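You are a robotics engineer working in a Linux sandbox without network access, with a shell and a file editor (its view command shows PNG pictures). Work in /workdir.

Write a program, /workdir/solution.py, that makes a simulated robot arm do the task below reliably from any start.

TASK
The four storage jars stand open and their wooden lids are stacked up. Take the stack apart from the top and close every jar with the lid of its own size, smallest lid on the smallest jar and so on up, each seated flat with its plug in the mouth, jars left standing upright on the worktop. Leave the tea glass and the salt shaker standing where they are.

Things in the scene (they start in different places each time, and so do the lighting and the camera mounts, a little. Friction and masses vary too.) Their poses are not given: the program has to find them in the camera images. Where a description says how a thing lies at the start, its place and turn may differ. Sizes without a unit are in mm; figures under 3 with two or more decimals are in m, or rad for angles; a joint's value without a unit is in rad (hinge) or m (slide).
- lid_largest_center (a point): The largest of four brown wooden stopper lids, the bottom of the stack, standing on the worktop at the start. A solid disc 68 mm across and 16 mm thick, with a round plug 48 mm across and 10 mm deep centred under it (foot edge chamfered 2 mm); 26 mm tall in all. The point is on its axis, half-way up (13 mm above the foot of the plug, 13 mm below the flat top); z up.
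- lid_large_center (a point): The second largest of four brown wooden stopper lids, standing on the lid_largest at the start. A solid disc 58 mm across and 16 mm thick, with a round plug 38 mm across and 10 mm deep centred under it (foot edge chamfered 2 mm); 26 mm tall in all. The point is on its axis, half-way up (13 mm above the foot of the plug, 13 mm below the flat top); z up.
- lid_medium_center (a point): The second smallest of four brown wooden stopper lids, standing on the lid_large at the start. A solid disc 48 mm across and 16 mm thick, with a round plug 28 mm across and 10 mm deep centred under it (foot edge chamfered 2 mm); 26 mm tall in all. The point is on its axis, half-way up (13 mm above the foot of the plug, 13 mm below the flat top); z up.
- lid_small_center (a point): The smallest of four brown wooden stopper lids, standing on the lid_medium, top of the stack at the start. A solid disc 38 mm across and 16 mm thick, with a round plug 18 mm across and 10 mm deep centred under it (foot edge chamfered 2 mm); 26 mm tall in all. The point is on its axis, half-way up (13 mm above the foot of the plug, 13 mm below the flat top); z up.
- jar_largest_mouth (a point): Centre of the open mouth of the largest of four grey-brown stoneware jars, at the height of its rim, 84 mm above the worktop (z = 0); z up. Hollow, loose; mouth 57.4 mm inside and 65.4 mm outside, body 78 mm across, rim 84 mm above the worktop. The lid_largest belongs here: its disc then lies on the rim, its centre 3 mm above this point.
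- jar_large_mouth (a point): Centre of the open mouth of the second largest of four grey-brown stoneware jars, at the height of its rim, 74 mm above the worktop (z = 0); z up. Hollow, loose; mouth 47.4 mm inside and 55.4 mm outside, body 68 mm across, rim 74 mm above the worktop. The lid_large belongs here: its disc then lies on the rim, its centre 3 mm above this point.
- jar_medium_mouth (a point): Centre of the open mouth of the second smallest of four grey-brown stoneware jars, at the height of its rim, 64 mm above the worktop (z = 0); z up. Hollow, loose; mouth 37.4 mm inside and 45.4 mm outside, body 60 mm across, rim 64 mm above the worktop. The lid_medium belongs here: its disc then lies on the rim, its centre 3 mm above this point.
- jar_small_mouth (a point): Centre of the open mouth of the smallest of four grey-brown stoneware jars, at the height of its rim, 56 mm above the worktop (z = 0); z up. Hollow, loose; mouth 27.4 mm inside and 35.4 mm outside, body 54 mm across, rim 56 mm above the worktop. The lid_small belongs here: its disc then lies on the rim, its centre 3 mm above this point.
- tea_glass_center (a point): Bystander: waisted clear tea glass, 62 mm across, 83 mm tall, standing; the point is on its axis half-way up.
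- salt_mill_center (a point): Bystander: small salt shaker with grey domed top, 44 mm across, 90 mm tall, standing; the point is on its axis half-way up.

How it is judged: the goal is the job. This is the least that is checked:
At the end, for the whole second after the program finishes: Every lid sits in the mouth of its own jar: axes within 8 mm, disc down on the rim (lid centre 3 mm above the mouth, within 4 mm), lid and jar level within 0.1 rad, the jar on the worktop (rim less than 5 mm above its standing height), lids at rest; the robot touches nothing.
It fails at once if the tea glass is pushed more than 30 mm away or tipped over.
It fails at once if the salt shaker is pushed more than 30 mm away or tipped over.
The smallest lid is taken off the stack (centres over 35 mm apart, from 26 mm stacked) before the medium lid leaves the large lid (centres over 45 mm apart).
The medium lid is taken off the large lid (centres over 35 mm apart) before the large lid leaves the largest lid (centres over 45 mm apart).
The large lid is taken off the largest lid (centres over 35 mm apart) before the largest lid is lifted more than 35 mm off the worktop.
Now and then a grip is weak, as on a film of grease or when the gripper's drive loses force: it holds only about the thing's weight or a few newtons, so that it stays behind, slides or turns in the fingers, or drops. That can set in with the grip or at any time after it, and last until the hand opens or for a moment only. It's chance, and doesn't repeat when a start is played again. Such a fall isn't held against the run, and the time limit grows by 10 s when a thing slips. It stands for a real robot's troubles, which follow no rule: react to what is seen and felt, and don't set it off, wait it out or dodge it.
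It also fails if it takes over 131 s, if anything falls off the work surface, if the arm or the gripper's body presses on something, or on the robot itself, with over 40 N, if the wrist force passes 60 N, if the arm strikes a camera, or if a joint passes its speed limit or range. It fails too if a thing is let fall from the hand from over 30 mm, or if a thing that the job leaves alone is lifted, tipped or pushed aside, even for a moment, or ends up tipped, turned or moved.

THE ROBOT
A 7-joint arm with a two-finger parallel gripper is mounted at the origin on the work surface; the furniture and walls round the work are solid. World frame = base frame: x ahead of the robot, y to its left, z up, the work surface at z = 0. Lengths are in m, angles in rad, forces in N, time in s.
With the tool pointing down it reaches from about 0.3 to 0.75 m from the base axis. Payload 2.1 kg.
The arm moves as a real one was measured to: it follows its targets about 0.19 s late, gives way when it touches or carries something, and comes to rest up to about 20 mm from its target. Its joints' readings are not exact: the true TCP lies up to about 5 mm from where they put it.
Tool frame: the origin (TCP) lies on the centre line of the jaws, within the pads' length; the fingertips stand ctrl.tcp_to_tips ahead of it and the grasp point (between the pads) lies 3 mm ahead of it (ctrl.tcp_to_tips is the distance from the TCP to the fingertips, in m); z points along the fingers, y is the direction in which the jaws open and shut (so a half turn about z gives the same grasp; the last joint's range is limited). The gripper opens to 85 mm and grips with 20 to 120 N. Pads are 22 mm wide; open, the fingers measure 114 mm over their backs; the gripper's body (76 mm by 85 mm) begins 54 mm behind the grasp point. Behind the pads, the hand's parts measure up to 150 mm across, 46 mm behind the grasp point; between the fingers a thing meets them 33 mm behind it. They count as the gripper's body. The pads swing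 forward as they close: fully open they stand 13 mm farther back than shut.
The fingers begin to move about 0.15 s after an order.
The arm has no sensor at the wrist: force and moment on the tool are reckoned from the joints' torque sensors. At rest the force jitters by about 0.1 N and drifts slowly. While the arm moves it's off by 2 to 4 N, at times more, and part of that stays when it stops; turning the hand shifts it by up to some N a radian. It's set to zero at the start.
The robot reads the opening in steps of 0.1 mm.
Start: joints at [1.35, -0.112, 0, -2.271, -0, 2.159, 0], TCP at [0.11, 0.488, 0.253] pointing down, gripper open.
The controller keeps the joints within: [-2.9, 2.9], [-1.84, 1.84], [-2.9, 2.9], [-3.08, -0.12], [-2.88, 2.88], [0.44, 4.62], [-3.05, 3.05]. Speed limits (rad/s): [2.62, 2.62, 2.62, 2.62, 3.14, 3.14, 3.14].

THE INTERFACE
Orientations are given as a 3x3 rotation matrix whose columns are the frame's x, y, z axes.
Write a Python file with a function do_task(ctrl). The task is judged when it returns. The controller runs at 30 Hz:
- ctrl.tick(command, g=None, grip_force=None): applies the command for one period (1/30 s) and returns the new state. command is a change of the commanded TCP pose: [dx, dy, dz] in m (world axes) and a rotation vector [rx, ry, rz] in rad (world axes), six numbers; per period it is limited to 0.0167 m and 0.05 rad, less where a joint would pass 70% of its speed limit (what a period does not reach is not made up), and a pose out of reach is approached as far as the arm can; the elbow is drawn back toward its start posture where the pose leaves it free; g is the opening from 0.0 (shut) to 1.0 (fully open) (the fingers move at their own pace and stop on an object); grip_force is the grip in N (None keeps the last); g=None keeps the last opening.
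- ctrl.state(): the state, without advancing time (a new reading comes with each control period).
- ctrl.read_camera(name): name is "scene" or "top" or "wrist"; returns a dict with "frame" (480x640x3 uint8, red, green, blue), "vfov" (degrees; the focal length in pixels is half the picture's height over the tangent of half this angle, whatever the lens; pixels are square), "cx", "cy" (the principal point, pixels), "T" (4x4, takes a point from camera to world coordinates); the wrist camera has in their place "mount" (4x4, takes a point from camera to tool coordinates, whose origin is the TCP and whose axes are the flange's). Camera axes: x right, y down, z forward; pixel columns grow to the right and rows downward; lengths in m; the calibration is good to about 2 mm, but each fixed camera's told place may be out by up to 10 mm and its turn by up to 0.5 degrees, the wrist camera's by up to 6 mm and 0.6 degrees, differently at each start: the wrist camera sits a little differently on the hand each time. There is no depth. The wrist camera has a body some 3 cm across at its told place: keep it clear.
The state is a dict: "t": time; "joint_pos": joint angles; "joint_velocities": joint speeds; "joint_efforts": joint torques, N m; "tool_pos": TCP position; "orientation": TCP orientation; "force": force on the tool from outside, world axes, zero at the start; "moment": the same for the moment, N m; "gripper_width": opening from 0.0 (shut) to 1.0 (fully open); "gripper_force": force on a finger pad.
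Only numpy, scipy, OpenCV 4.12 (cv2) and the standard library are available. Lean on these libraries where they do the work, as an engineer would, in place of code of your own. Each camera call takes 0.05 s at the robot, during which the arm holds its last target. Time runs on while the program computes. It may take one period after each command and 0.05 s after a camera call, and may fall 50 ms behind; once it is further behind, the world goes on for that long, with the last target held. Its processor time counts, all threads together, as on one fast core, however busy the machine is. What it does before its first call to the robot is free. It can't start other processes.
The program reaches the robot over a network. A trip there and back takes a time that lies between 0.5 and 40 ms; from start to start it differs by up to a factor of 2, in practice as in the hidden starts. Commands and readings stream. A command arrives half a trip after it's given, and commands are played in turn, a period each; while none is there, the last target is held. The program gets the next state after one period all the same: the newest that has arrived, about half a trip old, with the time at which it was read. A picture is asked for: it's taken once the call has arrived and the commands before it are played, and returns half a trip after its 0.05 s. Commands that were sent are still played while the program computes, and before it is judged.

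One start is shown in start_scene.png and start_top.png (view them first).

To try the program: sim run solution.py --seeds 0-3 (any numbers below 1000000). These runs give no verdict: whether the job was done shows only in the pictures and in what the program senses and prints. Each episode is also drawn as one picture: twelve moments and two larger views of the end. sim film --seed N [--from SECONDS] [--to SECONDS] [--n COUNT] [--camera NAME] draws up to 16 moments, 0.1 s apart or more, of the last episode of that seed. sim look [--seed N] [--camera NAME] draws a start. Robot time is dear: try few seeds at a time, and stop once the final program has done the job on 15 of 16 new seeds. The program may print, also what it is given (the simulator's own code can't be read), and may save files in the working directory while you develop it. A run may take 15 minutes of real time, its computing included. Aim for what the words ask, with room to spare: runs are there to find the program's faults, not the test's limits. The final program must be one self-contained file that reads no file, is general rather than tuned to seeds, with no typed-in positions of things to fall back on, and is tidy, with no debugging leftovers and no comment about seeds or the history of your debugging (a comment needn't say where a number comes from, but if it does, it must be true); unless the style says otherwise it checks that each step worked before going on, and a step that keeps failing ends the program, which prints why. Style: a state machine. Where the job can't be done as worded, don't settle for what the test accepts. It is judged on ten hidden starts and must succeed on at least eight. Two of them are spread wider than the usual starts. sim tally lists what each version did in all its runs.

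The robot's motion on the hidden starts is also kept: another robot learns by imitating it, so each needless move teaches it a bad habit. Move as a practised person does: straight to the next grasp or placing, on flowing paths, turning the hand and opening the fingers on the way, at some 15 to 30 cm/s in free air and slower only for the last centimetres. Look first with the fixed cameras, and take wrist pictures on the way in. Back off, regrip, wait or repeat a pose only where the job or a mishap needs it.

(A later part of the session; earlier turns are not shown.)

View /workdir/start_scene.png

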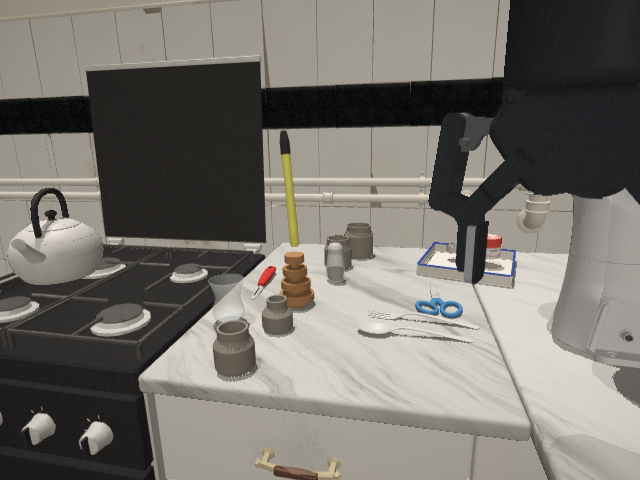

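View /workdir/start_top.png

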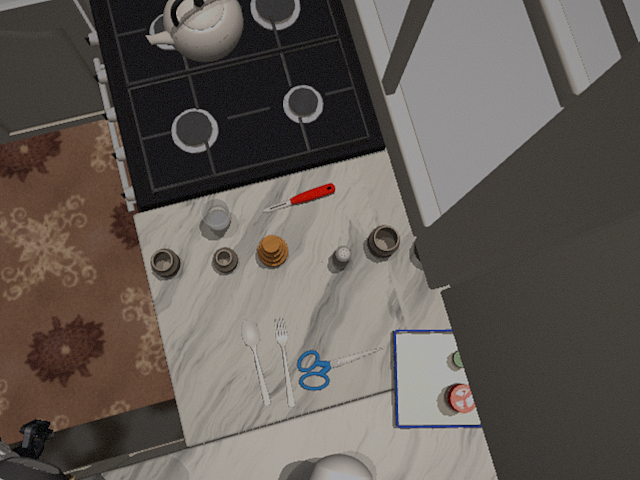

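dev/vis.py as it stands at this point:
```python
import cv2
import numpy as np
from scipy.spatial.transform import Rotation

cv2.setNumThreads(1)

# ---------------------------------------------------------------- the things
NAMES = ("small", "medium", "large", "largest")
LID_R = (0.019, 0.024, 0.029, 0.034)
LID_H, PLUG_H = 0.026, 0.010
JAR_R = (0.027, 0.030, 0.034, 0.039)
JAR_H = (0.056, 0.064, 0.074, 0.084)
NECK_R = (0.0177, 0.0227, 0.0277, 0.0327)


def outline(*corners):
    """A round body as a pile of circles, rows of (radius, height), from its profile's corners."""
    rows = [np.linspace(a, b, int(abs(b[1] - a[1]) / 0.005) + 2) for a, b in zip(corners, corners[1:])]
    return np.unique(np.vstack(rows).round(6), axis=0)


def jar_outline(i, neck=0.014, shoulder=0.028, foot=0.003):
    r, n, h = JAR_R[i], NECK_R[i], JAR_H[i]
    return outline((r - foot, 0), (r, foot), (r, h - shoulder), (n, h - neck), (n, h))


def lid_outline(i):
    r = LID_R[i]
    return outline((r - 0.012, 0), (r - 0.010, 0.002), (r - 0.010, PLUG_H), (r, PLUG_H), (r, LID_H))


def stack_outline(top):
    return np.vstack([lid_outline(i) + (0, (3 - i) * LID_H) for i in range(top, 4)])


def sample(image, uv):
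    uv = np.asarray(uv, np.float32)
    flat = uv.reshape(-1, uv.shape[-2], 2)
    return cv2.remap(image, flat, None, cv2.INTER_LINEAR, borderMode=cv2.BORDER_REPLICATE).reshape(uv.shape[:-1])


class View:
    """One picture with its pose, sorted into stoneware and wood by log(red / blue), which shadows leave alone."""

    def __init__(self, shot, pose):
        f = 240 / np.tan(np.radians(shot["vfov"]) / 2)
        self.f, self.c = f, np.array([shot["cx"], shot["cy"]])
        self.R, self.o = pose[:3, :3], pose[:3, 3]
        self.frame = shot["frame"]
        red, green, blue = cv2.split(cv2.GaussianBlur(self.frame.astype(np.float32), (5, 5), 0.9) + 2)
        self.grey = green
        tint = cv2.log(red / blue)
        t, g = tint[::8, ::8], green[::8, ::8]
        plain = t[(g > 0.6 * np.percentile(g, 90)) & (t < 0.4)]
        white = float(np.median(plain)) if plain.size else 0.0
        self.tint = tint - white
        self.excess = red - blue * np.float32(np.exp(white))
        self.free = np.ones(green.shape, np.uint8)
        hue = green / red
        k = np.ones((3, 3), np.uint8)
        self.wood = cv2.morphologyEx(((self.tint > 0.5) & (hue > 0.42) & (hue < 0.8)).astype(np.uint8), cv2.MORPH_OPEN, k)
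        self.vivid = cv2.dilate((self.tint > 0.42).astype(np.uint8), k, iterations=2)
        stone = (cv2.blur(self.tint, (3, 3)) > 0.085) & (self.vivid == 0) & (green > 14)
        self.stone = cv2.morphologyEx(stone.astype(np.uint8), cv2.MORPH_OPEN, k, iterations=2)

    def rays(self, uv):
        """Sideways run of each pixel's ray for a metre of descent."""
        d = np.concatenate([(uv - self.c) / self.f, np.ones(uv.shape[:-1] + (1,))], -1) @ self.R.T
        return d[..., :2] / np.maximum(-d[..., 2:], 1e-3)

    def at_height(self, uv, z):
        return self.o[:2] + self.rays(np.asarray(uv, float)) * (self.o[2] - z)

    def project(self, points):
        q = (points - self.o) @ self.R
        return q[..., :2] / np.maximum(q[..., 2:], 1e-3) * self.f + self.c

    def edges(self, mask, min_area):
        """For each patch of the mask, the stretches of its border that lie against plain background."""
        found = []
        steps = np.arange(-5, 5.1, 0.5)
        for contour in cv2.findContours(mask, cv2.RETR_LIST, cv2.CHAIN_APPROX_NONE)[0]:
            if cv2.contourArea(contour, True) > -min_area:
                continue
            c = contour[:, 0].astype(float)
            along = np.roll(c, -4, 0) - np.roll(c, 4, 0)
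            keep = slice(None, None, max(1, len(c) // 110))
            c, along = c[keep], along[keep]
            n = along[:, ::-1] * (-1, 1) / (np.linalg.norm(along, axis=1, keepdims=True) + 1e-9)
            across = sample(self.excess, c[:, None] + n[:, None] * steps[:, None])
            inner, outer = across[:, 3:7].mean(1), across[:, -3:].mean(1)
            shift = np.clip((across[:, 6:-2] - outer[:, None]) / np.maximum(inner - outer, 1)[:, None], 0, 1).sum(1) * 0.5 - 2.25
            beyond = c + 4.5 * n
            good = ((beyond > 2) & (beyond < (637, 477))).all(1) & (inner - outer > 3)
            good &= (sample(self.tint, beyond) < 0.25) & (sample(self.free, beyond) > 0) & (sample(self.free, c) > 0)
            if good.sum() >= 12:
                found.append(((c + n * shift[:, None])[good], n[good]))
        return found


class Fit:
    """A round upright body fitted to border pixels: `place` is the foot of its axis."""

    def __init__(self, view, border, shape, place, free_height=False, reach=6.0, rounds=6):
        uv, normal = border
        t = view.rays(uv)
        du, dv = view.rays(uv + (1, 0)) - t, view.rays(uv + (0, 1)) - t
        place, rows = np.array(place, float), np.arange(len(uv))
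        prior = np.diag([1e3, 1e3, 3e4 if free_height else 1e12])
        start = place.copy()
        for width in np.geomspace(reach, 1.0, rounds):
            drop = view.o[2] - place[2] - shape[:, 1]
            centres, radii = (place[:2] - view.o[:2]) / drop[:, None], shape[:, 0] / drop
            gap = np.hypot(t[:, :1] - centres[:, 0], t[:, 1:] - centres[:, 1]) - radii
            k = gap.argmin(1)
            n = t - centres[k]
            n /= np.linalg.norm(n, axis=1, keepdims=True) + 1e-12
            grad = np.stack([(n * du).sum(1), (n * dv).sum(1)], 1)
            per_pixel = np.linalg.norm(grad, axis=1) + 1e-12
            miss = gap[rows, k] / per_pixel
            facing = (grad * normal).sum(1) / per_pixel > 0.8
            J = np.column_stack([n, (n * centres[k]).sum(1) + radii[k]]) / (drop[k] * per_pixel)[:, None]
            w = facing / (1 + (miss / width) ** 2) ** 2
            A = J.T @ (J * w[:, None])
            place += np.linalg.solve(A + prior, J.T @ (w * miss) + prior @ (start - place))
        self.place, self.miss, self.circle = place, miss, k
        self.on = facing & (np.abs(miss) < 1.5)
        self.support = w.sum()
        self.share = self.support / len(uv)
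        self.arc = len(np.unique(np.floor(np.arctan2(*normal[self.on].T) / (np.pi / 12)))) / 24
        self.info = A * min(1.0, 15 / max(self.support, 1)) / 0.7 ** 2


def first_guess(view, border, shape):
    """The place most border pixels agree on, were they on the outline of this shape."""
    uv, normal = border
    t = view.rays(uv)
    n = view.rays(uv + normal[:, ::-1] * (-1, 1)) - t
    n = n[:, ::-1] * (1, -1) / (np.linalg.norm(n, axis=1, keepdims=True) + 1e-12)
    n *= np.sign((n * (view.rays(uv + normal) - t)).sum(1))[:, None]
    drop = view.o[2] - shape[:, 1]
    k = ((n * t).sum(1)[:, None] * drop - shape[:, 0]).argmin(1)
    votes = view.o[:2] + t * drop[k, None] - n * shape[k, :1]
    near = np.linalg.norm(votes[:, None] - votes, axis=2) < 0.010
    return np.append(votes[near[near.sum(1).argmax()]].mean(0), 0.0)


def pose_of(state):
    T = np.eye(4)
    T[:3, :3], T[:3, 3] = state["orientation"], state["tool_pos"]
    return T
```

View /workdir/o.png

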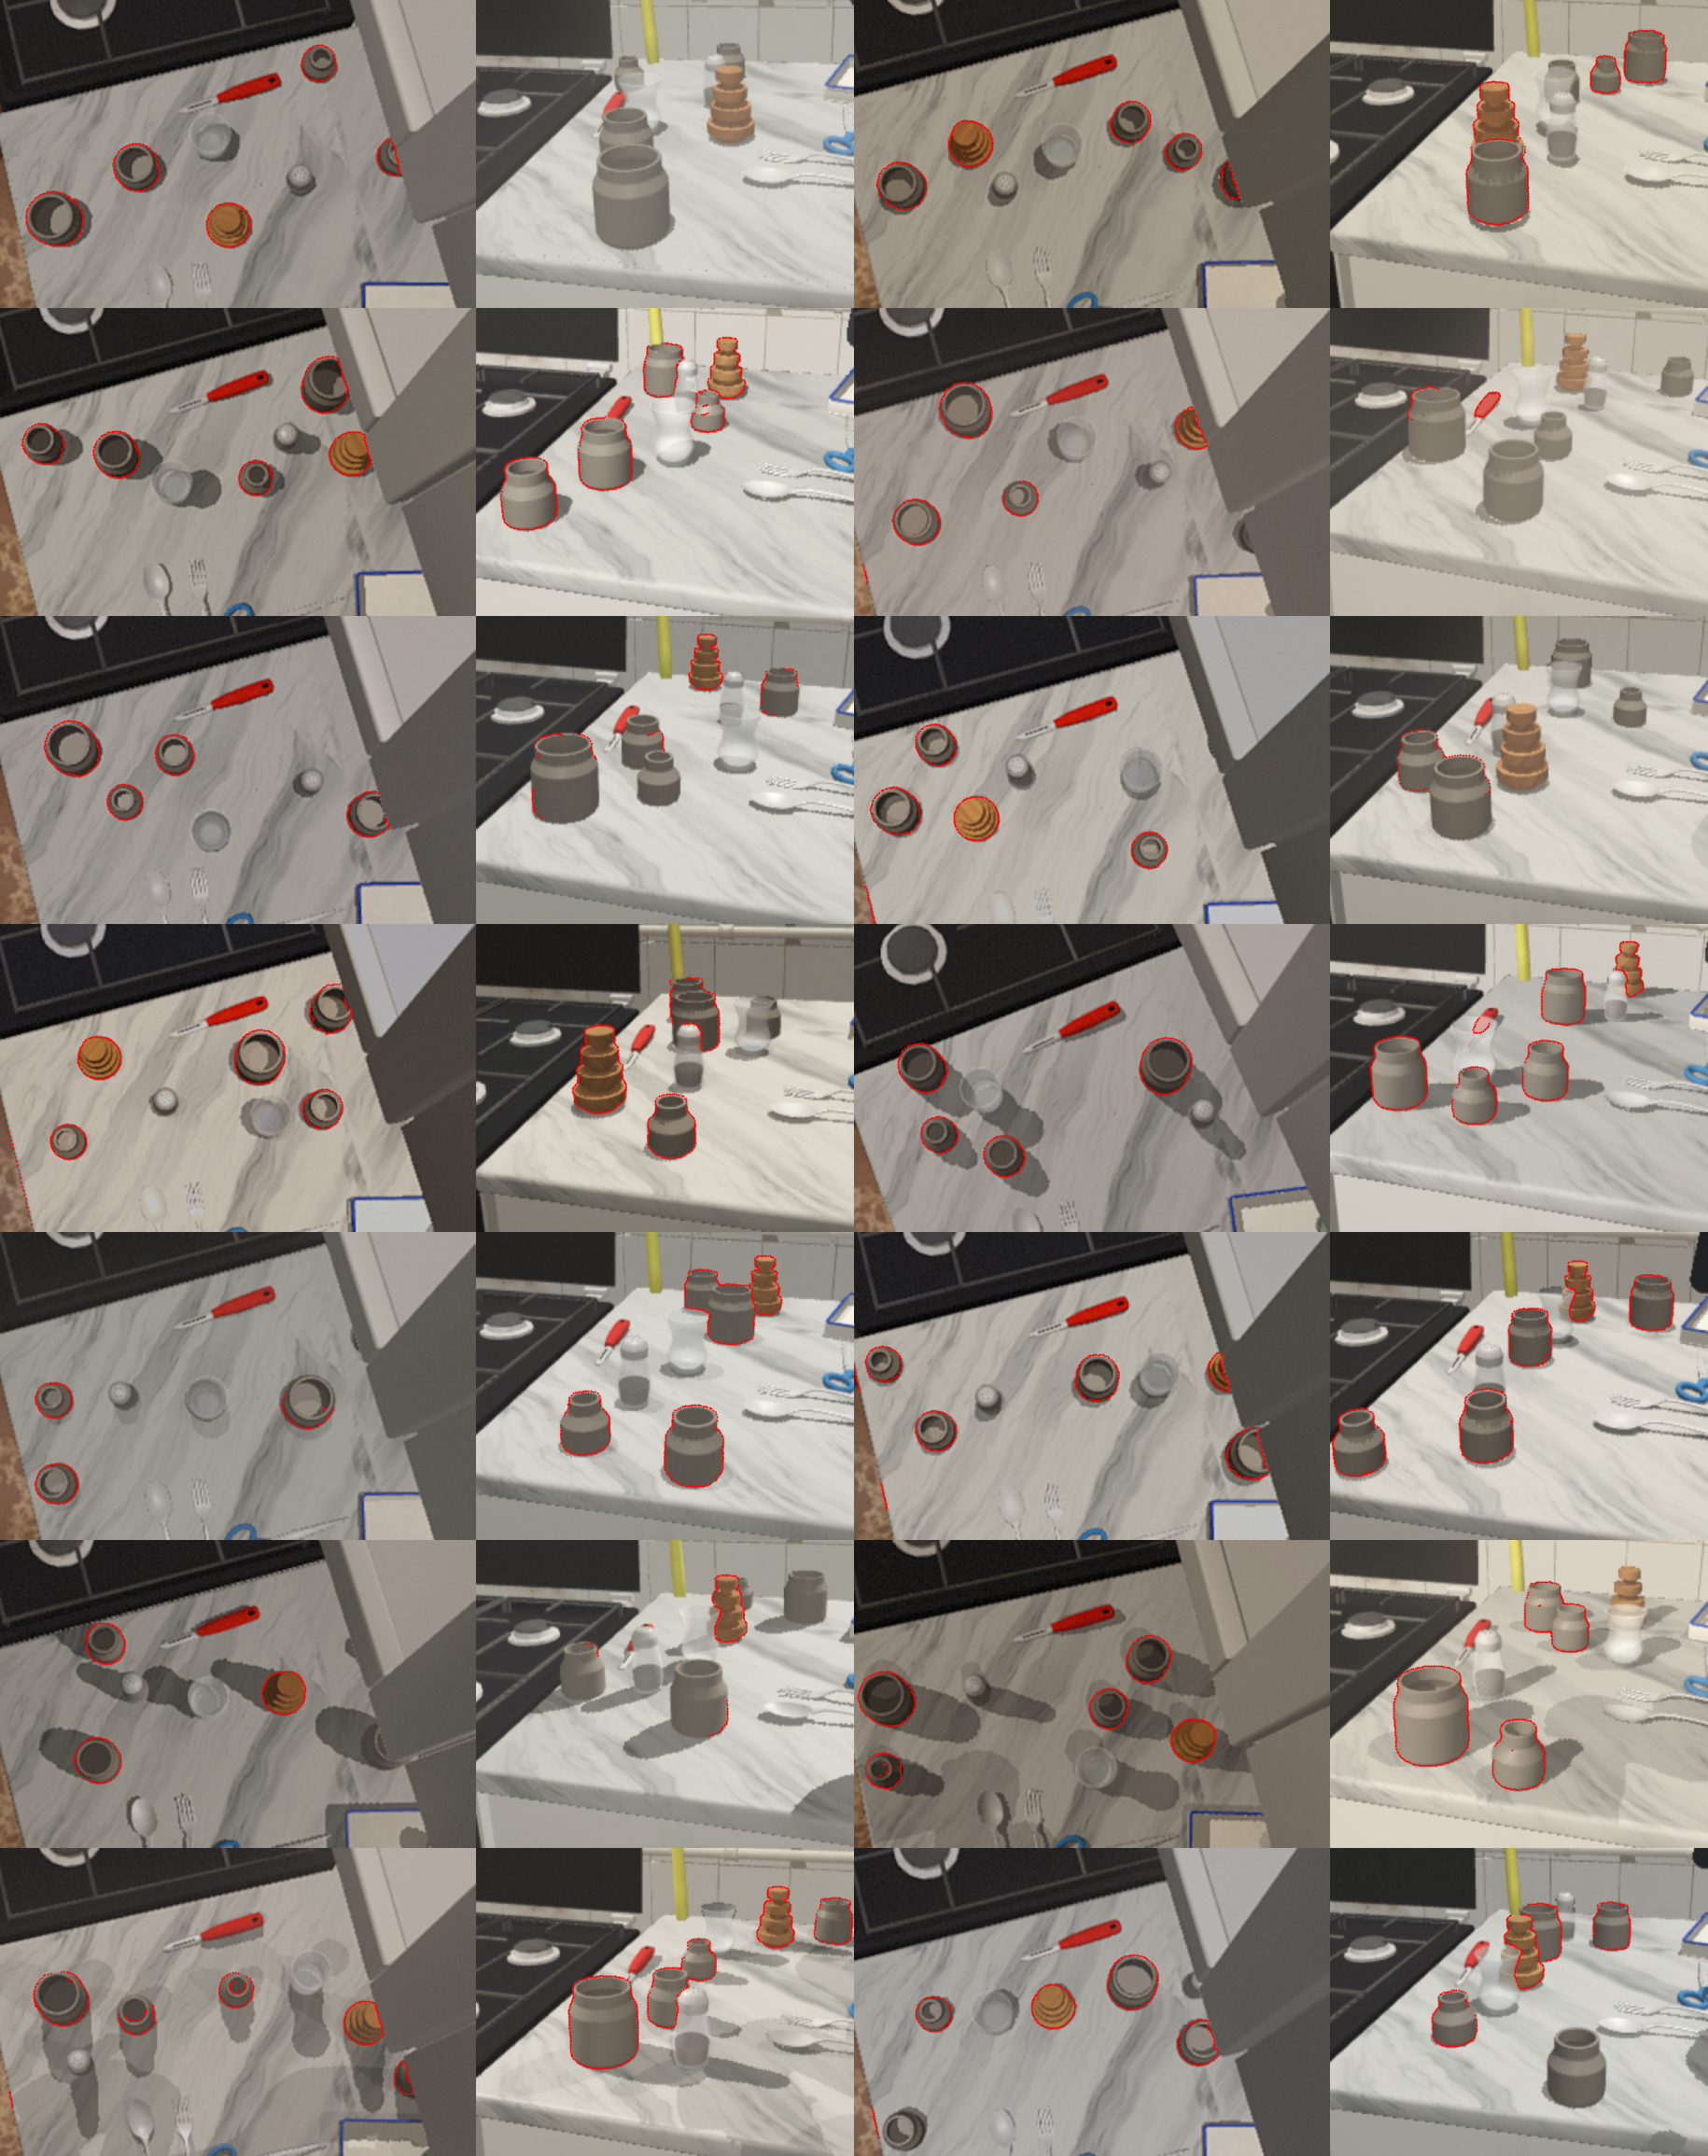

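```bash
cd /workdir; cat > dev/t2.py <<'E'
import sys; sys.path.insert(0,'dev')
from vis import *
import pickle,glob,time
from scipy.optimize import least_squares
np.set_printoptions(precision=2,suppress=True,linewidth=190)
F=sorted(glob.glob('data/p1_*'))+sorted(glob.glob('data/p2_*'))
def inner(v,shape,p):
    m=np.zeros((480,640),'u1'); a=np.linspace(0,6.28,30)
    for r,z in shape: cv2.fillConvexPoly(m,v.project(np.c_[p[0]+.75*r*np.cos(a),p[1]+.75*r*np.sin(a),0*a+z]).astype('i4'),1)
    return m>0
for f in F:
    log,pics=pickle.load(open(f,'rb'))
    obs=[]; st={'stone':[], 'wood':[]}
    for c in pics[3:]:
        if c['name']!='wrist': continue
        v=View(c,pose_of(c['s1'])@c['mount']); v.free[300:]=0
        for kind,mask,shapes in (('stone',v.stone,[jar_outline(i) for i in range(4)]),('wood',v.wood,[stack_outline(0)])):
          for b in v.edges(mask,1500):
            p=v.at_height(b[0].mean(0),0.04)
            if not(0.33<p[0]<0.78 and -0.35<p[1]<0.36): continue
            fits=[Fit(v,b,s,first_guess(v,b,s),free_height=True) for s in shapes]
            k=np.argmax([x.support*(abs(x.place[2])<.015) for x in fits]); x=fits[k]
            if x.arc>.7 and x.share>.4 and abs(x.place[2])<.015:
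                obs.append((c,k if kind=='stone' else 4,b[0][x.on],x.place)); m=inner(v,shapes[k],x.place)
                st[kind].append(np.percentile(v.tint[m],[5,50,95]))
    ids=sorted({o[1] for o in obs})
    def res(q):
        out=[]; M=pics[2]['mount'].copy(); M[:3,3]+=q[:3]*1e-3; M[:3,:3]=Rotation.from_rotvec(q[3:6]*1e-3).as_matrix()@M[:3,:3]
        for c,k,uv,_ in obs:
            a,b=c['s0'],c['s1']; u=1+q[6]*1e-3/(b['t']-a['t'])
            T=np.eye(4); T[:3,3]=a['tool_pos']+u*(b['tool_pos']-a['tool_pos']); T[:3,:3]=Rotation.from_rotvec(u*Rotation.from_matrix(b['orientation']@a['orientation'].T).as_rotvec()).as_matrix()@a['orientation']
            T=T@M; ff=240/np.tan(np.radians(c['vfov'])/2); x=(uv-(c['cx'],c['cy']))/ff; x=x*(1+q[7]*.01*(x*x).sum(1,keepdims=True))
            d=np.c_[x,np.ones(len(x))]@T[:3,:3].T; t=d[:,:2]/-d[:,2:]
            sh=stack_outline(0) if k==4 else np.array([[JAR_R[k]-q[11]*1e-3,0],[JAR_R[k],q[12]*1e-3]]+[[JAR_R[k],z] for z in np.linspace(.006,JAR_H[k]-q[10]*1e-3,12)]+[[NECK_R[k],JAR_H[k]-z] for z in(0,.004,.008,.012)])
            j=13+2*ids.index(k); drop=T[2,3]-sh[:,1]-q[8]*1e-3; cen=(q[j:j+2]*1e-3-T[:2,3])/drop[:,None]
            out.append((np.linalg.norm(t[:,None]-cen,axis=2)-sh[:,0]/drop).min(1)*ff-q[9])
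        return np.concatenate(out+[q[:3]/4*3,q[3:6]/6*3,[q[8]/3*3,(q[10]-28)/5,(q[11]-3)/3,(q[12]-3)/3]])
    q0=np.r_[np.zeros(6),-30,0,0,0,28,3,3,np.concatenate([np.median([o[3][:2] for o in obs if o[1]==k],0)*1000 for k in ids])]
    r=least_squares(res,q0,loss='soft_l1',max_nfev=30)
    print(f[5:10],len(obs),'t',r.x[:3],'rot',r.x[3:6],'tau,k1,z0,bias',r.x[6:10],'prof',r.x[10:13],'rms %.2f'%np.std(r.fun),'| tint',*[np.median(x,0) for x in st.values() if x], round(obs[0][0]['s1']['t']-obs[0][0]['s0']['t'],3))
E
python3 dev/t2.py
```

```text
p1_0_ 10 t [10.6  14.61  5.37] rot [13.39 -4.17 -9.38] tau,k1,z0,bias [-62.25   0.8    0.2   -1.11] prof [25.94  3.    6.  ] rms 0.70 | tint [0.1  0.12 0.15] 0.067
p1_1_ 10 t [-0.25  6.3   2.73] rot [  3.24  -3.01 -14.09] tau,k1,z0,bias [-51.45  -0.88   0.36  -1.18] prof [25.91  3.    6.  ] rms 0.55 | tint [0.09 0.11 0.14] 0.075
p1_2_ 13 t [4.32 9.11 4.98] rot [  8.49  -3.68 -30.75] tau,k1,z0,bias [-54.4   -1.91  -8.58  -0.6 ] prof [24.83  3.    5.95] rms 0.84 | tint [0.1  0.14 0.16] [0.96 1.02 1.06] 0.083
p2_00 9 t [-1.9   9.98  0.07] rot [ 15.98  -3.48 -15.24] tau,k1,z0,bias [-50.04   1.29  -0.18  -0.91] prof [25.72  3.    4.76] rms 0.80 | tint [0.11 0.14 0.16] 0.083
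p2_01 11 t [2.67 8.98 2.71] rot [  4.47  -3.06 -16.97] tau,k1,z0,bias [-50.65  -0.07   0.65  -0.57] prof [26.27  3.    5.4 ] rms 0.52 | tint [0.12 0.14 0.16] 0.067
p2_02 4 t [ 1.9  14.87 -1.61] rot [ 6.6  -6.11 -5.72] tau,k1,z0,bias [-56.41   3.1   -0.89  -0.88] prof [28.  3.  3.] rms 0.75 | tint [0.8  0.92 0.98] 0.067
p2_03 8 t [13.26 17.99  0.26] rot [  8.4   -4.56 -13.29] tau,k1,z0,bias [-56.65   5.9   -0.09  -0.41] prof [25.72  3.    6.  ] rms 0.98 | tint [0.1  0.14 0.16] 0.083
p2_04 11 t [-1.07  5.54  0.96] rot [ -0.25   5.33 -29.1 ] tau,k1,z0,bias [-66.16   4.29  -3.67  -0.26] prof [26.37  3.    5.59] rms 0.99 | tint [0.12 0.15 0.16] 0.075
p2_05 6 t [ 0.8  13.99  3.39] rot [  0.46   3.92 -15.88] tau,k1,z0,bias [-51.55  -0.39   1.63  -0.78] prof [26.3   3.    5.55] rms 0.66 | tint [0.1  0.12 0.15] 0.083
p2_06 3 t [  0.38   5.8  -10.06] rot [ 0.75  1.02 -3.15] tau,k1,z0,bias [-69.27  -3.16  -0.9    2.01] prof [26.4   3.    1.86] rms 0.75 | tint [0.09 0.13 0.15] [0.75 0.96 1.04] 0.075
p2_07 8 t [-3.65 -0.4   1.92] rot [ -2.2   -3.82 -33.2 ] tau,k1,z0,bias [-58.26  -0.14  -0.03  -0.47] prof [27.27  3.    6.  ] rms 0.81 | tint [0.09 0.12 0.15] [0.91 0.96 1.  ] 0.075
p2_08 11 t [0.33 5.44 3.66] rot [ -1.28  -6.2  -32.23] tau,k1,z0,bias [-49.75  -0.01   2.97  -0.82] prof [26.2   3.    5.39] rms 0.65 | tint [0.09 0.13 0.16] [1.01 1.03 1.06] 0.075
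p2_09 11 t [ 1.61  1.24 -0.13] rot [  1.03  -8.01 -21.89] tau,k1,z0,bias [-59.7    1.04   2.6   -0.66] prof [26.46  3.    4.84] rms 1.05 | tint [0.11 0.14 0.17] [0.96 1.04 1.07] 0.083
p2_10 8 t [ 0.3  18.3  -1.08] rot [ 3.86  7.2  -0.09] tau,k1,z0,bias [-66.09  -4.69  -0.09  -1.15] prof [26.04  3.    0.69] rms 1.08 | tint [0.11 0.13 0.16] [0.97 1.04 1.08] 0.067
```

```bash
cd /workdir; sed -i 's/neck=0.014, shoulder=0.028, foot=0.003/neck=0.013, shoulder=0.026, foot=0.004/; s/\* 0.5 - 2.25/* 0.5 - 1.9/; s/(3, 3)) > 0.085/(3, 3)) > 0.06/' dev/vis.py
cat >> dev/vis.py <<'E'

def fingertips(shot):
    """Pixel row of each open fingertip's near edge and the column of its inner edge."""
    red = cv2.GaussianBlur(shot["frame"][..., 0].astype(np.float32), (0, 0), 0.8)
    rgb=cv2.GaussianBlur(shot["frame"].astype(np.float32), (0, 0), 0.8)+4
    out=[]
    dark=((red<0.45*np.median(red[300:440,250:440]))&(rgb[...,0]<1.3*rgb[...,2])).astype('u1')
    dark=cv2.morphologyEx(dark,cv2.MORPH_OPEN,np.ones((5,5),'u1'))
    return dark
E
cat > dev/t3.py <<'E'
import sys; sys.path.insert(0,'dev')
from vis import *
import pickle,glob,time
np.set_printoptions(precision=1,suppress=True,linewidth=190)
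F=sorted(glob.glob('data/p1_*'))+sorted(glob.glob('data/p2_*'))
for f in F[:3]+F[7:8]+F[11:12]:
    log,pics=pickle.load(open(f,'rb')); print(f); rows=[]
    for j,c in enumerate(pics[3:]):
        if c['name']!='wrist': continue
        a,b=c['s0'],c['s1']; u=1-.055/(b['t']-a['t']); vel=(b['tool_pos']-a['tool_pos'])/(b['t']-a['t'])
        T=np.eye(4); T[:3,3]=a['tool_pos']+u*(b['tool_pos']-a['tool_pos']); T[:3,:3]=Rotation.from_rotvec(u*Rotation.from_matrix(b['orientation']@a['orientation'].T).as_rotvec()).as_matrix()@a['orientation']
        v=View(c,T@c['mount']); v.free[300:]=0
        for kind,mask,shapes in (('stone',v.stone,[jar_outline(i) for i in range(4)]),('wood',v.wood,[stack_outline(0)])):
          for b in v.edges(mask,1500):
            p=v.at_height(b[0].mean(0),0.04)
            if not(0.33<p[0]<0.78 and -0.35<p[1]<0.36): continue
            fits=[Fit(v,b,s,first_guess(v,b,s),free_height=True) for s in shapes]
            k=np.argmax([x.support*(abs(x.place[2])<.015) for x in fits]); x=fits[k]
            if x.arc>.45: rows.append((k if kind=='stone' else 4,j,f"{x.place*1000} sh {x.share:.2f} arc {x.arc:.2f} px {b[0].mean(0)} tcp {T[:3,3]*1000} vel {vel*1000} q7 {c['s1']['joint_pos'][6]:.2f}"))
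    for r in sorted(rows): print(*r)
E
python3 dev/t3.py
```

```text
data/p1_0_314473.pkl
1 9 [ 532.2 -225.     3. ] sh 0.77 arc 0.75 px [ 82.6 227.5] tcp [557.7 -75.5 167.8] vel [  31.2 -227.9   -0.6] q7 0.03
1 10 [ 533.6 -225.7    1.8] sh 0.73 arc 1.00 px [143.6 221.6] tcp [ 569.  -131.1  164.9] vel [ 1.1  1.3 -0.9] q7 0.03
1 13 [ 533.3 -225.8    1.7] sh 0.72 arc 1.00 px [125.3 224.8] tcp [ 570.4 -124.3  163.6] vel [ 0.1  1.7 -1.1] q7 0.04
1 14 [ 533.2 -225.6    2. ] sh 0.72 arc 1.00 px [119.5 216.8] tcp [ 574.5 -123.2  165.3] vel [ 0.3  0.  -0.1] q7 0.04
1 15 [ 533.4 -225.7    2.3] sh 0.74 arc 1.00 px [114.6 228.7] tcp [ 572.3 -122.6  157.3] vel [-16.4   2.4 -71.6] q7 0.05
1 16 [ 533.3 -225.7    1.9] sh 0.68 arc 0.83 px [102.6 224.4] tcp [ 571.2 -122.7  135.4] vel [-0.  -0.  -0.3] q7 0.05
2 3 [510.5 178.8   1. ] sh 0.74 arc 0.67 px [120.8 248.3] tcp [396.2 271.  225.6] vel [ 222.7 -174.3  -17.1] q7 0.02
2 4 [512.4 180.3   0.9] sh 0.74 arc 0.83 px [260.8 234. ] tcp [477.1 215.  216. ] vel [ 0.5 -0.9 -0. ] q7 0.02
2 5 [512.9 179.7   1.7] sh 0.71 arc 0.75 px [286.2 235.7] tcp [483.6 199.6 213.8] vel [  61.8 -137.   -25.2] q7 0.03
2 6 [514.4 182.4   2.3] sh 0.79 arc 0.79 px [432.6 231.6] tcp [514.2 121.4 194.3] vel [  74.8 -243.3  -66.4] q7 0.03
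2 7 [517.7 182.4   0.5] sh 0.76 arc 0.58 px [576.6 187.7] tcp [544.6  28.1 166.4] vel [ 0.6  0.4 -0.8] q7 0.03
2 8 [518.4 182.9  -0.1] sh 0.75 arc 0.50 px [591.6 173.8] tcp [546.7  10.2 167. ] vel [  19.5 -162.2    5. ] q7 0.03
3 2 [430.3 299.8   0.8] sh 0.76 arc 0.67 px [127.3 245.6] tcp [298.3 355.1 232.5] vel [ 265.9 -217.1   -7.6] q7 0.02
3 3 [431.4 301.9   4.2] sh 0.79 arc 0.54 px [331.1 249.9] tcp [396.2 271.  225.6] vel [ 222.7 -174.3  -17.1] q7 0.02
3 4 [434.5 303.6   0.3] sh 0.76 arc 0.71 px [470. 209.] tcp [477.1 215.  216. ] vel [ 0.5 -0.9 -0. ] q7 0.02
3 5 [435.6 303.   -0.2] sh 0.75 arc 0.71 px [494.  204.2] tcp [483.6 199.6 213.8] vel [  61.8 -137.   -25.2] q7 0.03
3 6 [436.9 304.2   2.6] sh 0.74 arc 0.50 px [599.8 163.2] tcp [514.2 121.4 194.3] vel [  74.8 -243.3  -66.4] q7 0.03
4 4 [421.8  37.5  -6.2] sh 0.67 arc 0.46 px [102.   51.4] tcp [477.1 215.  216. ] vel [ 0.5 -0.9 -0. ] q7 0.02
4 5 [422.7  36.  -11.4] sh 0.62 arc 0.58 px [114.4  54.2] tcp [483.6 199.6 213.8] vel [  61.8 -137.   -25.2] q7 0.03
4 6 [424.1  41.4 -12.2] sh 0.31 arc 0.54 px [230.   64.5] tcp [514.2 121.4 194.3] vel [  74.8 -243.3  -66.4] q7 0.03
4 7 [427.   42.6   2.5] sh 0.83 arc 0.54 px [362.   51.4] tcp [544.6  28.1 166.4] vel [ 0.6  0.4 -0.8] q7 0.03
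4 8 [427.5  42.8   2.7] sh 0.78 arc 0.46 px [391.2  48.3] tcp [546.7  10.2 167. ] vel [  19.5 -162.2    5. ] q7 0.03
data/p1_1_314473.pkl
0 7 [ 505.9 -149.3    1.2] sh 0.74 arc 0.58 px [ 47.2 166.2] tcp [544.6  28.1 166.4] vel [ 0.5  0.3 -0.8] q7 0.03
0 8 [ 506.3 -148.9    0.6] sh 0.78 arc 0.67 px [ 59.9 170.4] tcp [546.6  11.6 166.9] vel [  19.2 -159.5    5.1] q7 0.03
0 9 [ 508.  -147.5   -0.8] sh 0.75 arc 1.00 px [187.8 167.4] tcp [557.6 -75.8 167.8] vel [  31.1 -227.3   -0.8] q7 0.03
0 10 [ 509.  -147.3    0.5] sh 0.82 arc 1.00 px [269.4 133.1] tcp [ 569.  -131.   164.8] vel [ 1.   1.3 -1. ] q7 0.03
0 13 [ 508.7 -147.6   -0.3] sh 0.77 arc 1.00 px [251.9 135.1] tcp [ 570.4 -124.3  163.6] vel [ 0.   1.7 -1.1] q7 0.04
0 14 [ 508.6 -147.5   -0.1] sh 0.81 arc 1.00 px [246.5 126.3] tcp [ 574.5 -123.2  165.3] vel [ 0.3 -0.  -0.1] q7 0.04
0 15 [ 508.8 -147.6    0.3] sh 0.77 arc 1.00 px [244.8 135.8] tcp [ 572.3 -122.6  157.3] vel [-16.4   2.3 -71.7] q7 0.05
0 16 [ 508.6 -147.6    0.3] sh 0.71 arc 1.00 px [240.8 144.8] tcp [ 571.2 -122.7  135.4] vel [ 0.1  0.  -0.3] q7 0.05
1 6 [553.4 -67.    2.9] sh 0.76 arc 0.58 px [ 47.4 217.5] tcp [514.2 121.4 194.3] vel [  74.7 -243.2  -66.5] q7 0.03
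1 7 [555.6 -67.7  -0.1] sh 0.76 arc 0.75 px [157.8 236.5] tcp [544.6  28.1 166.4] vel [ 0.5  0.3 -0.8] q7 0.03
1 8 [556.  -67.1  -0. ] sh 0.72 arc 0.71 px [192.9 238.4] tcp [546.6  11.6 166.9] vel [  19.2 -159.5    5.1] q7 0.03
1 9 [557.3 -65.3   0.5] sh 0.74 arc 1.00 px [351.7 230.2] tcp [557.6 -75.8 167.8] vel [  31.1 -227.3   -0.8] q7 0.03
1 10 [558.5 -65.9   0.7] sh 0.71 arc 1.00 px [446.1 180.3] tcp [ 569.  -131.   164.8] vel [ 1.   1.3 -1. ] q7 0.03
1 13 [558.1 -66.    1.2] sh 0.74 arc 1.00 px [429.4 182.1] tcp [ 570.4 -124.3  163.6] vel [ 0.   1.7 -1.1] q7 0.04
1 14 [558.1 -65.8   0.8] sh 0.70 arc 1.00 px [422.5 173.5] tcp [ 574.5 -123.2  165.3] vel [ 0.3 -0.  -0.1] q7 0.04
1 15 [558.1 -66.1   1.2] sh 0.72 arc 1.00 px [426.6 185.4] tcp [ 572.3 -122.6  157.3] vel [-16.4   2.3 -71.7] q7 0.05
1 16 [558.  -65.8   0.8] sh 0.74 arc 1.00 px [439.9 196.8] tcp [ 571.2 -122.7  135.4] vel [ 0.1  0.  -0.3] q7 0.05
2 2 [467.3 281.7   0.2] sh 0.81 arc 0.54 px [ 82.7 257.1] tcp [300.6 353.3 232.4] vel [ 266.  -217.6   -7.4] q7 0.02
2 3 [465.4 286.1   2.5] sh 0.76 arc 0.50 px [282.6 268.1] tcp [394.1 272.8 225.7] vel [ 224.3 -175.4  -17.1] q7 0.02
2 4 [467.8 287.4   0.5] sh 0.78 arc 0.79 px [443.5 237.9] tcp [477.1 215.  216. ] vel [ 0.4 -1.  -0.2] q7 0.02
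2 5 [467.8 287.6   0.5] sh 0.74 arc 0.79 px [473.7 234.2] tcp [483.6 199.6 213.8] vel [  61.8 -137.   -25.2] q7 0.03
2 6 [468.8 289.4   0. ] sh 0.73 arc 0.58 px [582.9 209.4] tcp [514.2 121.4 194.3] vel [  74.7 -243.2  -66.5] q7 0.03
3 9 [ 463.8 -241.2    4.4] sh 0.77 arc 0.54 px [ 52.8 122.4] tcp [557.6 -75.8 167.8] vel [  31.1 -227.3   -0.8] q7 0.03
3 10 [ 464.4 -242.5    2.4] sh 0.72 arc 0.58 px [ 91.9 102.7] tcp [ 569.  -131.   164.8] vel [ 1.   1.3 -1. ] q7 0.03
3 13 [ 464.2 -242.4    2.5] sh 0.69 arc 0.58 px [ 81.2 108.6] tcp [ 570.4 -124.3  163.6] vel [ 0.   1.7 -1.1] q7 0.04
3 14 [ 464.2 -242.1    3.2] sh 0.72 arc 0.54 px [ 80.1 101.3] tcp [ 574.5 -123.2  165.3] vel [ 0.3 -0.  -0.1] q7 0.04
3 15 [ 464.4 -242.3    3.5] sh 0.70 arc 0.54 px [ 75.5 110.7] tcp [ 572.3 -122.6  157.3] vel [-16.4   2.3 -71.7] q7 0.05
3 16 [ 464.5 -241.7    5. ] sh 0.75 arc 0.50 px [ 68.3 116.1] tcp [ 571.2 -122.7  135.4] vel [ 0.1  0.  -0.3] q7 0.05
4 3 [529.3 181.2   0.9] sh 0.81 arc 0.50 px [109.6 263.6] tcp [394.1 272.8 225.7] vel [ 224.3 -175.4  -17.1] q7 0.02
4 4 [531.  182.1   3. ] sh 0.79 arc 0.67 px [254.  248.6] tcp [477.1 215.  216. ] vel [ 0.4 -1.  -0.2] q7 0.02
4 5 [531.5 182.6   2.5] sh 0.77 arc 0.67 px [281.2 251.2] tcp [483.6 199.6 213.8] vel [  61.8 -137.   -25.2] q7 0.03
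4 6 [532.8 185.   -3.4] sh 0.64 arc 0.62 px [423.5 248.1] tcp [514.2 121.4 194.3] vel [  74.7 -243.2  -66.5] q7 0.03
4 7 [534.1 184.1   0.4] sh 0.66 arc 0.62 px [579.4 218.2] tcp [544.6  28.1 166.4] vel [ 0.5  0.3 -0.8] q7 0.03
4 8 [534.3 185.1  -0.7] sh 0.85 arc 0.54 px [593.7 203.9] tcp [546.6  11.6 166.9] vel [  19.2 -159.5    5.1] q7 0.03
data/p1_2_314473.pkl
0 4 [485.4 -17.1  -4. ] sh 0.67 arc 0.54 px [29.5 87. ] tcp [477.1 215.  216. ] vel [ 0.5 -1.  -0.1] q7 0.02
0 5 [485.3 -16.7   0.1] sh 0.75 arc 0.58 px [38.8 96. ] tcp [483.7 199.5 213.8] vel [  60.6 -134.8  -24.7] q7 0.03
0 6 [489.1 -17.6  -4.3] sh 0.77 arc 1.00 px [119.9 134.7] tcp [514.8 119.5 193.8] vel [  75.  -243.5  -66. ] q7 0.03
0 7 [492.7 -14.1  -1.9] sh 0.82 arc 1.00 px [254.9 140.8] tcp [544.6  28.1 166.4] vel [ 0.4  0.2 -0.9] q7 0.03
0 8 [493.2 -14.2  -1.5] sh 0.85 arc 1.00 px [281.4 139.7] tcp [546.6  11.5 166.9] vel [  18.8 -157.     5. ] q7 0.03
0 9 [496.6 -12.9  -2.9] sh 0.77 arc 1.00 px [429.9  98.5] tcp [557.6 -75.5 167.8] vel [  31.3 -227.8   -0.5] q7 0.03
0 10 [498.6 -12.6  -2.3] sh 0.84 arc 0.71 px [523.   60.2] tcp [ 569.  -131.   164.9] vel [ 1.1  1.4 -0.9] q7 0.03
0 13 [498.3 -12.5  -2.4] sh 0.81 arc 0.71 px [504.6  60.2] tcp [ 570.4 -124.2  163.6] vel [ 0.   1.6 -1.1] q7 0.04
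0 14 [498.1 -12.7  -1.8] sh 0.78 arc 0.67 px [494.3  55. ] tcp [ 574.5 -123.2  165.3] vel [ 0.2 -0.1 -0.2] q7 0.04
0 15 [497.9 -13.2  -1.9] sh 0.86 arc 0.71 px [501.1  59. ] tcp [ 572.2 -122.6  156.6] vel [-16.1   2.2 -71.5] q7 0.05
0 16 [498.1 -13.   -1.8] sh 0.80 arc 0.67 px [519.5  63.9] tcp [ 571.1 -122.7  135.6] vel [ 0.1 -0.  -0.2] q7 0.05
2 3 [532.9 198.2  -2.4] sh 0.73 arc 0.46 px [131.6 270.1] tcp [394.1 272.7 225.7] vel [ 223.6 -174.8  -17.1] q7 0.02
2 4 [534.6 201.   -0.5] sh 0.72 arc 0.58 px [278.2 255.4] tcp [477.1 215.  216. ] vel [ 0.5 -1.  -0.1] q7 0.02
2 5 [536.  199.5  -0.8] sh 0.75 arc 0.54 px [302.6 257.6] tcp [483.7 199.5 213.8] vel [  60.6 -134.8  -24.7] q7 0.03
2 6 [539.9 200.5  -2.2] sh 0.74 arc 0.58 px [448.4 253.3] tcp [514.8 119.5 193.8] vel [  75.  -243.5  -66. ] q7 0.03
4 7 [ 521.6 -169.1   -1.6] sh 0.91 arc 0.50 px [ 36.5 193.8] tcp [544.6  28.1 166.4] vel [ 0.4  0.2 -0.9] q7 0.03
4 8 [ 522.  -169.1   -0.9] sh 0.81 arc 0.54 px [ 50.2 198.8] tcp [546.6  11.5 166.9] vel [  18.8 -157.     5. ] q7 0.03
4 9 [ 526.1 -169.3   -5. ] sh 0.54 arc 1.00 px [141.8 218. ] tcp [557.6 -75.5 167.8] vel [  31.3 -227.8   -0.5] q7 0.03
4 10 [ 528.  -168.3   -4.8] sh 0.55 arc 1.00 px [237.5 184.7] tcp [ 569.  -131.   164.9] vel [ 1.1  1.4 -0.9] q7 0.03
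4 13 [ 527.6 -168.4   -4.8] sh 0.55 arc 1.00 px [219.2 187.3] tcp [ 570.4 -124.2  163.6] vel [ 0.   1.6 -1.1] q7 0.04
4 14 [ 527.5 -168.3   -4.8] sh 0.53 arc 1.00 px [213.9 178.7] tcp [ 574.5 -123.2  165.3] vel [ 0.2 -0.1 -0.2] q7 0.04
4 15 [ 527.3 -168.5   -5.5] sh 0.54 arc 0.96 px [210.7 189.6] tcp [ 572.2 -122.6  156.6] vel [-16.1   2.2 -71.5] q7 0.05
4 16 [ 527.6 -168.7   -4.4] sh 0.53 arc 0.96 px [200.6 206.1] tcp [ 571.1 -122.7  135.6] vel [ 0.1 -0.  -0.2] q7 0.05
data/p2_04_11898.pkl
0 2 [494.9 265.2  -4.8] sh 0.82 arc 0.83 px [416.8 249.7] tcp [485.4 199.6 208.3] vel [ 71.1 -35.3 -16.9] q7 0.06
0 3 [495.7 264.9  -4.5] sh 0.83 arc 0.96 px [454.4 244. ] tcp [501.1 183.3 205.6] vel [  39.8 -110.1   -0. ] q7 0.06
0 4 [500.5 264.3  -6.9] sh 0.65 arc 0.75 px [586.7 225.4] tcp [519.7 106.5 202.5] vel [  46.  -259.3   -9.1] q7 0.06
1 0 [441.8 161.5  -6.7] sh 0.46 arc 0.67 px [ 62.1 169.1] tcp [342.1 316.2 225.8] vel [ 281.  -262.6  -26.3] q7 0.03
1 1 [446.2 165.7  -4.9] sh 0.58 arc 1.00 px [240.7 175. ] tcp [445.3 228.5 214.7] vel [ 209.2 -158.4  -21.5] q7 0.06
1 2 [444.4 169.4  -2.5] sh 0.88 arc 1.00 px [307.3 141.1] tcp [485.4 199.6 208.3] vel [ 71.1 -35.3 -16.9] q7 0.06
1 3 [445.2 169.   -2.8] sh 0.86 arc 1.00 px [336.6 126.3] tcp [501.1 183.3 205.6] vel [  39.8 -110.1   -0. ] q7 0.06
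1 4 [449.1 168.6  -6.6] sh 0.49 arc 1.00 px [452.4 121.6] tcp [519.7 106.5 202.5] vel [  46.  -259.3   -9.1] q7 0.06
1 5 [452.4 170.   -0.1] sh 0.53 arc 0.50 px [593.4  67.3] tcp [534.7  -1.  196.6] vel [  38.8 -272.8  -18.6] q7 0.04
3 4 [ 542.7 -102.3   -1. ] sh 0.67 arc 0.54 px [ 50.3 208.3] tcp [519.7 106.5 202.5] vel [  46.  -259.3   -9.1] q7 0.06
3 5 [ 549.1 -101.1   -6.8] sh 0.62 arc 0.67 px [171.9 231.2] tcp [534.7  -1.  196.6] vel [  38.8 -272.8  -18.6] q7 0.04
3 6 [552.4 -98.6  -3.9] sh 0.65 arc 0.88 px [330.5 215.2] tcp [554.1 -97.9 190.7] vel [  43.3 -187.2  -12.8] q7 0.01
3 7 [553.1 -97.1  -1.9] sh 0.81 arc 1.00 px [407.1 185.1] tcp [ 567.3 -141.5  185.4] vel [ 5.   9.1 -2.2] q7 -0.00
4 6 [ 497.6 -296.3   -3.8] sh 0.83 arc 0.50 px [ 42.5 204.5] tcp [554.1 -97.9 190.7] vel [  43.3 -187.2  -12.8] q7 0.01
4 7 [ 499.3 -294.4   -3.5] sh 0.82 arc 0.67 px [ 72. 189.] tcp [ 567.3 -141.5  185.4] vel [ 5.   9.1 -2.2] q7 -0.00
data/p2_08_12616.pkl
0 0 [387.8 310.5   3.9] sh 0.83 arc 0.96 px [273.7 251.3] tcp [342.1 316.2 225.8] vel [ 281.1 -262.7  -26.3] q7 0.03
0 1 [390.9 313.8   3.8] sh 0.79 arc 0.88 px [476.1 196.3] tcp [443.6 229.8 214.9] vel [ 210.2 -159.1  -21.4] q7 0.06
0 2 [392.6 314.9   3.8] sh 0.77 arc 0.79 px [550.7 137.2] tcp [485.1 199.7 208.5] vel [ 75.4 -39.3 -17.9] q7 0.06
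0 3 [393.7 315.5   3.4] sh 0.75 arc 0.75 px [581.9 110.7] tcp [501.1 183.4 205.5] vel [  39.8 -110.     0. ] q7 0.06
1 2 [487.7 -37.4   3.2] sh 0.88 arc 0.46 px [22.4 99.1] tcp [485.1 199.7 208.5] vel [ 75.4 -39.3 -17.9] q7 0.06
1 3 [488.2 -36.4   4.6] sh 0.80 arc 0.50 px [ 36.4 101. ] tcp [501.1 183.4 205.5] vel [  39.8 -110.     0. ] q7 0.06
1 4 [491.2 -35.3   3.2] sh 0.82 arc 1.00 px [ 99.2 144. ] tcp [519.4 108.7 202.6] vel [  45.6 -257.5   -9.2] q7 0.06
1 5 [495.1 -33.9   3.1] sh 0.72 arc 1.00 px [273.6 163.5] tcp [534.7  -1.4 196.6] vel [  38.6 -271.6  -18.4] q7 0.04
1 6 [498.1 -33.1   4.1] sh 0.85 arc 1.00 px [425.6 104.3] tcp [554.1 -97.9 190.7] vel [  43.2 -187.6  -12.8] q7 0.01
1 7 [500.  -33.2   3.5] sh 0.80 arc 0.79 px [494.   67.9] tcp [ 567.3 -141.5  185.3] vel [ 5.1  9.3 -2.1] q7 -0.00
2 4 [569.6 -98.7   6. ] sh 0.88 arc 0.46 px [ 49.6 236. ] tcp [519.4 108.7 202.6] vel [  45.6 -257.5   -9.2] q7 0.06
2 5 [573.4 -97.9   6.3] sh 0.82 arc 0.54 px [185.3 257.5] tcp [534.7  -1.4 196.6] vel [  38.6 -271.6  -18.4] q7 0.04
2 6 [576.5 -97.3   5.4] sh 0.78 arc 0.71 px [341.  239.3] tcp [554.1 -97.9 190.7] vel [  43.2 -187.6  -12.8] q7 0.01
2 7 [578.3 -97.6   4.5] sh 0.77 arc 1.00 px [414.9 225.3] tcp [ 567.3 -141.5  185.3] vel [ 5.1  9.3 -2.1] q7 -0.00
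3 2 [502.3 309.9   5.6] sh 0.76 arc 0.54 px [476.8 257.9] tcp [485.1 199.7 208.5] vel [ 75.4 -39.3 -17.9] q7 0.06
3 3 [503.5 310.2   5.6] sh 0.79 arc 0.50 px [508.3 239.2] tcp [501.1 183.4 205.5] vel [  39.8 -110.     0. ] q7 0.06
4 5 [ 444.1 -168.7    2.8] sh 0.85 arc 0.62 px [64.3 89.1] tcp [534.7  -1.4 196.6] vel [  38.6 -271.6  -18.4] q7 0.04
4 6 [ 447.  -167.1    5.5] sh 0.65 arc 1.00 px [149.2  72.8] tcp [554.1 -97.9 190.7] vel [  43.2 -187.6  -12.8] q7 0.01
4 7 [ 448.6 -167.1    6. ] sh 0.78 arc 0.62 px [218.4  60.5] tcp [ 567.3 -141.5  185.3] vel [ 5.1  9.3 -2.1] q7 -0.00
```

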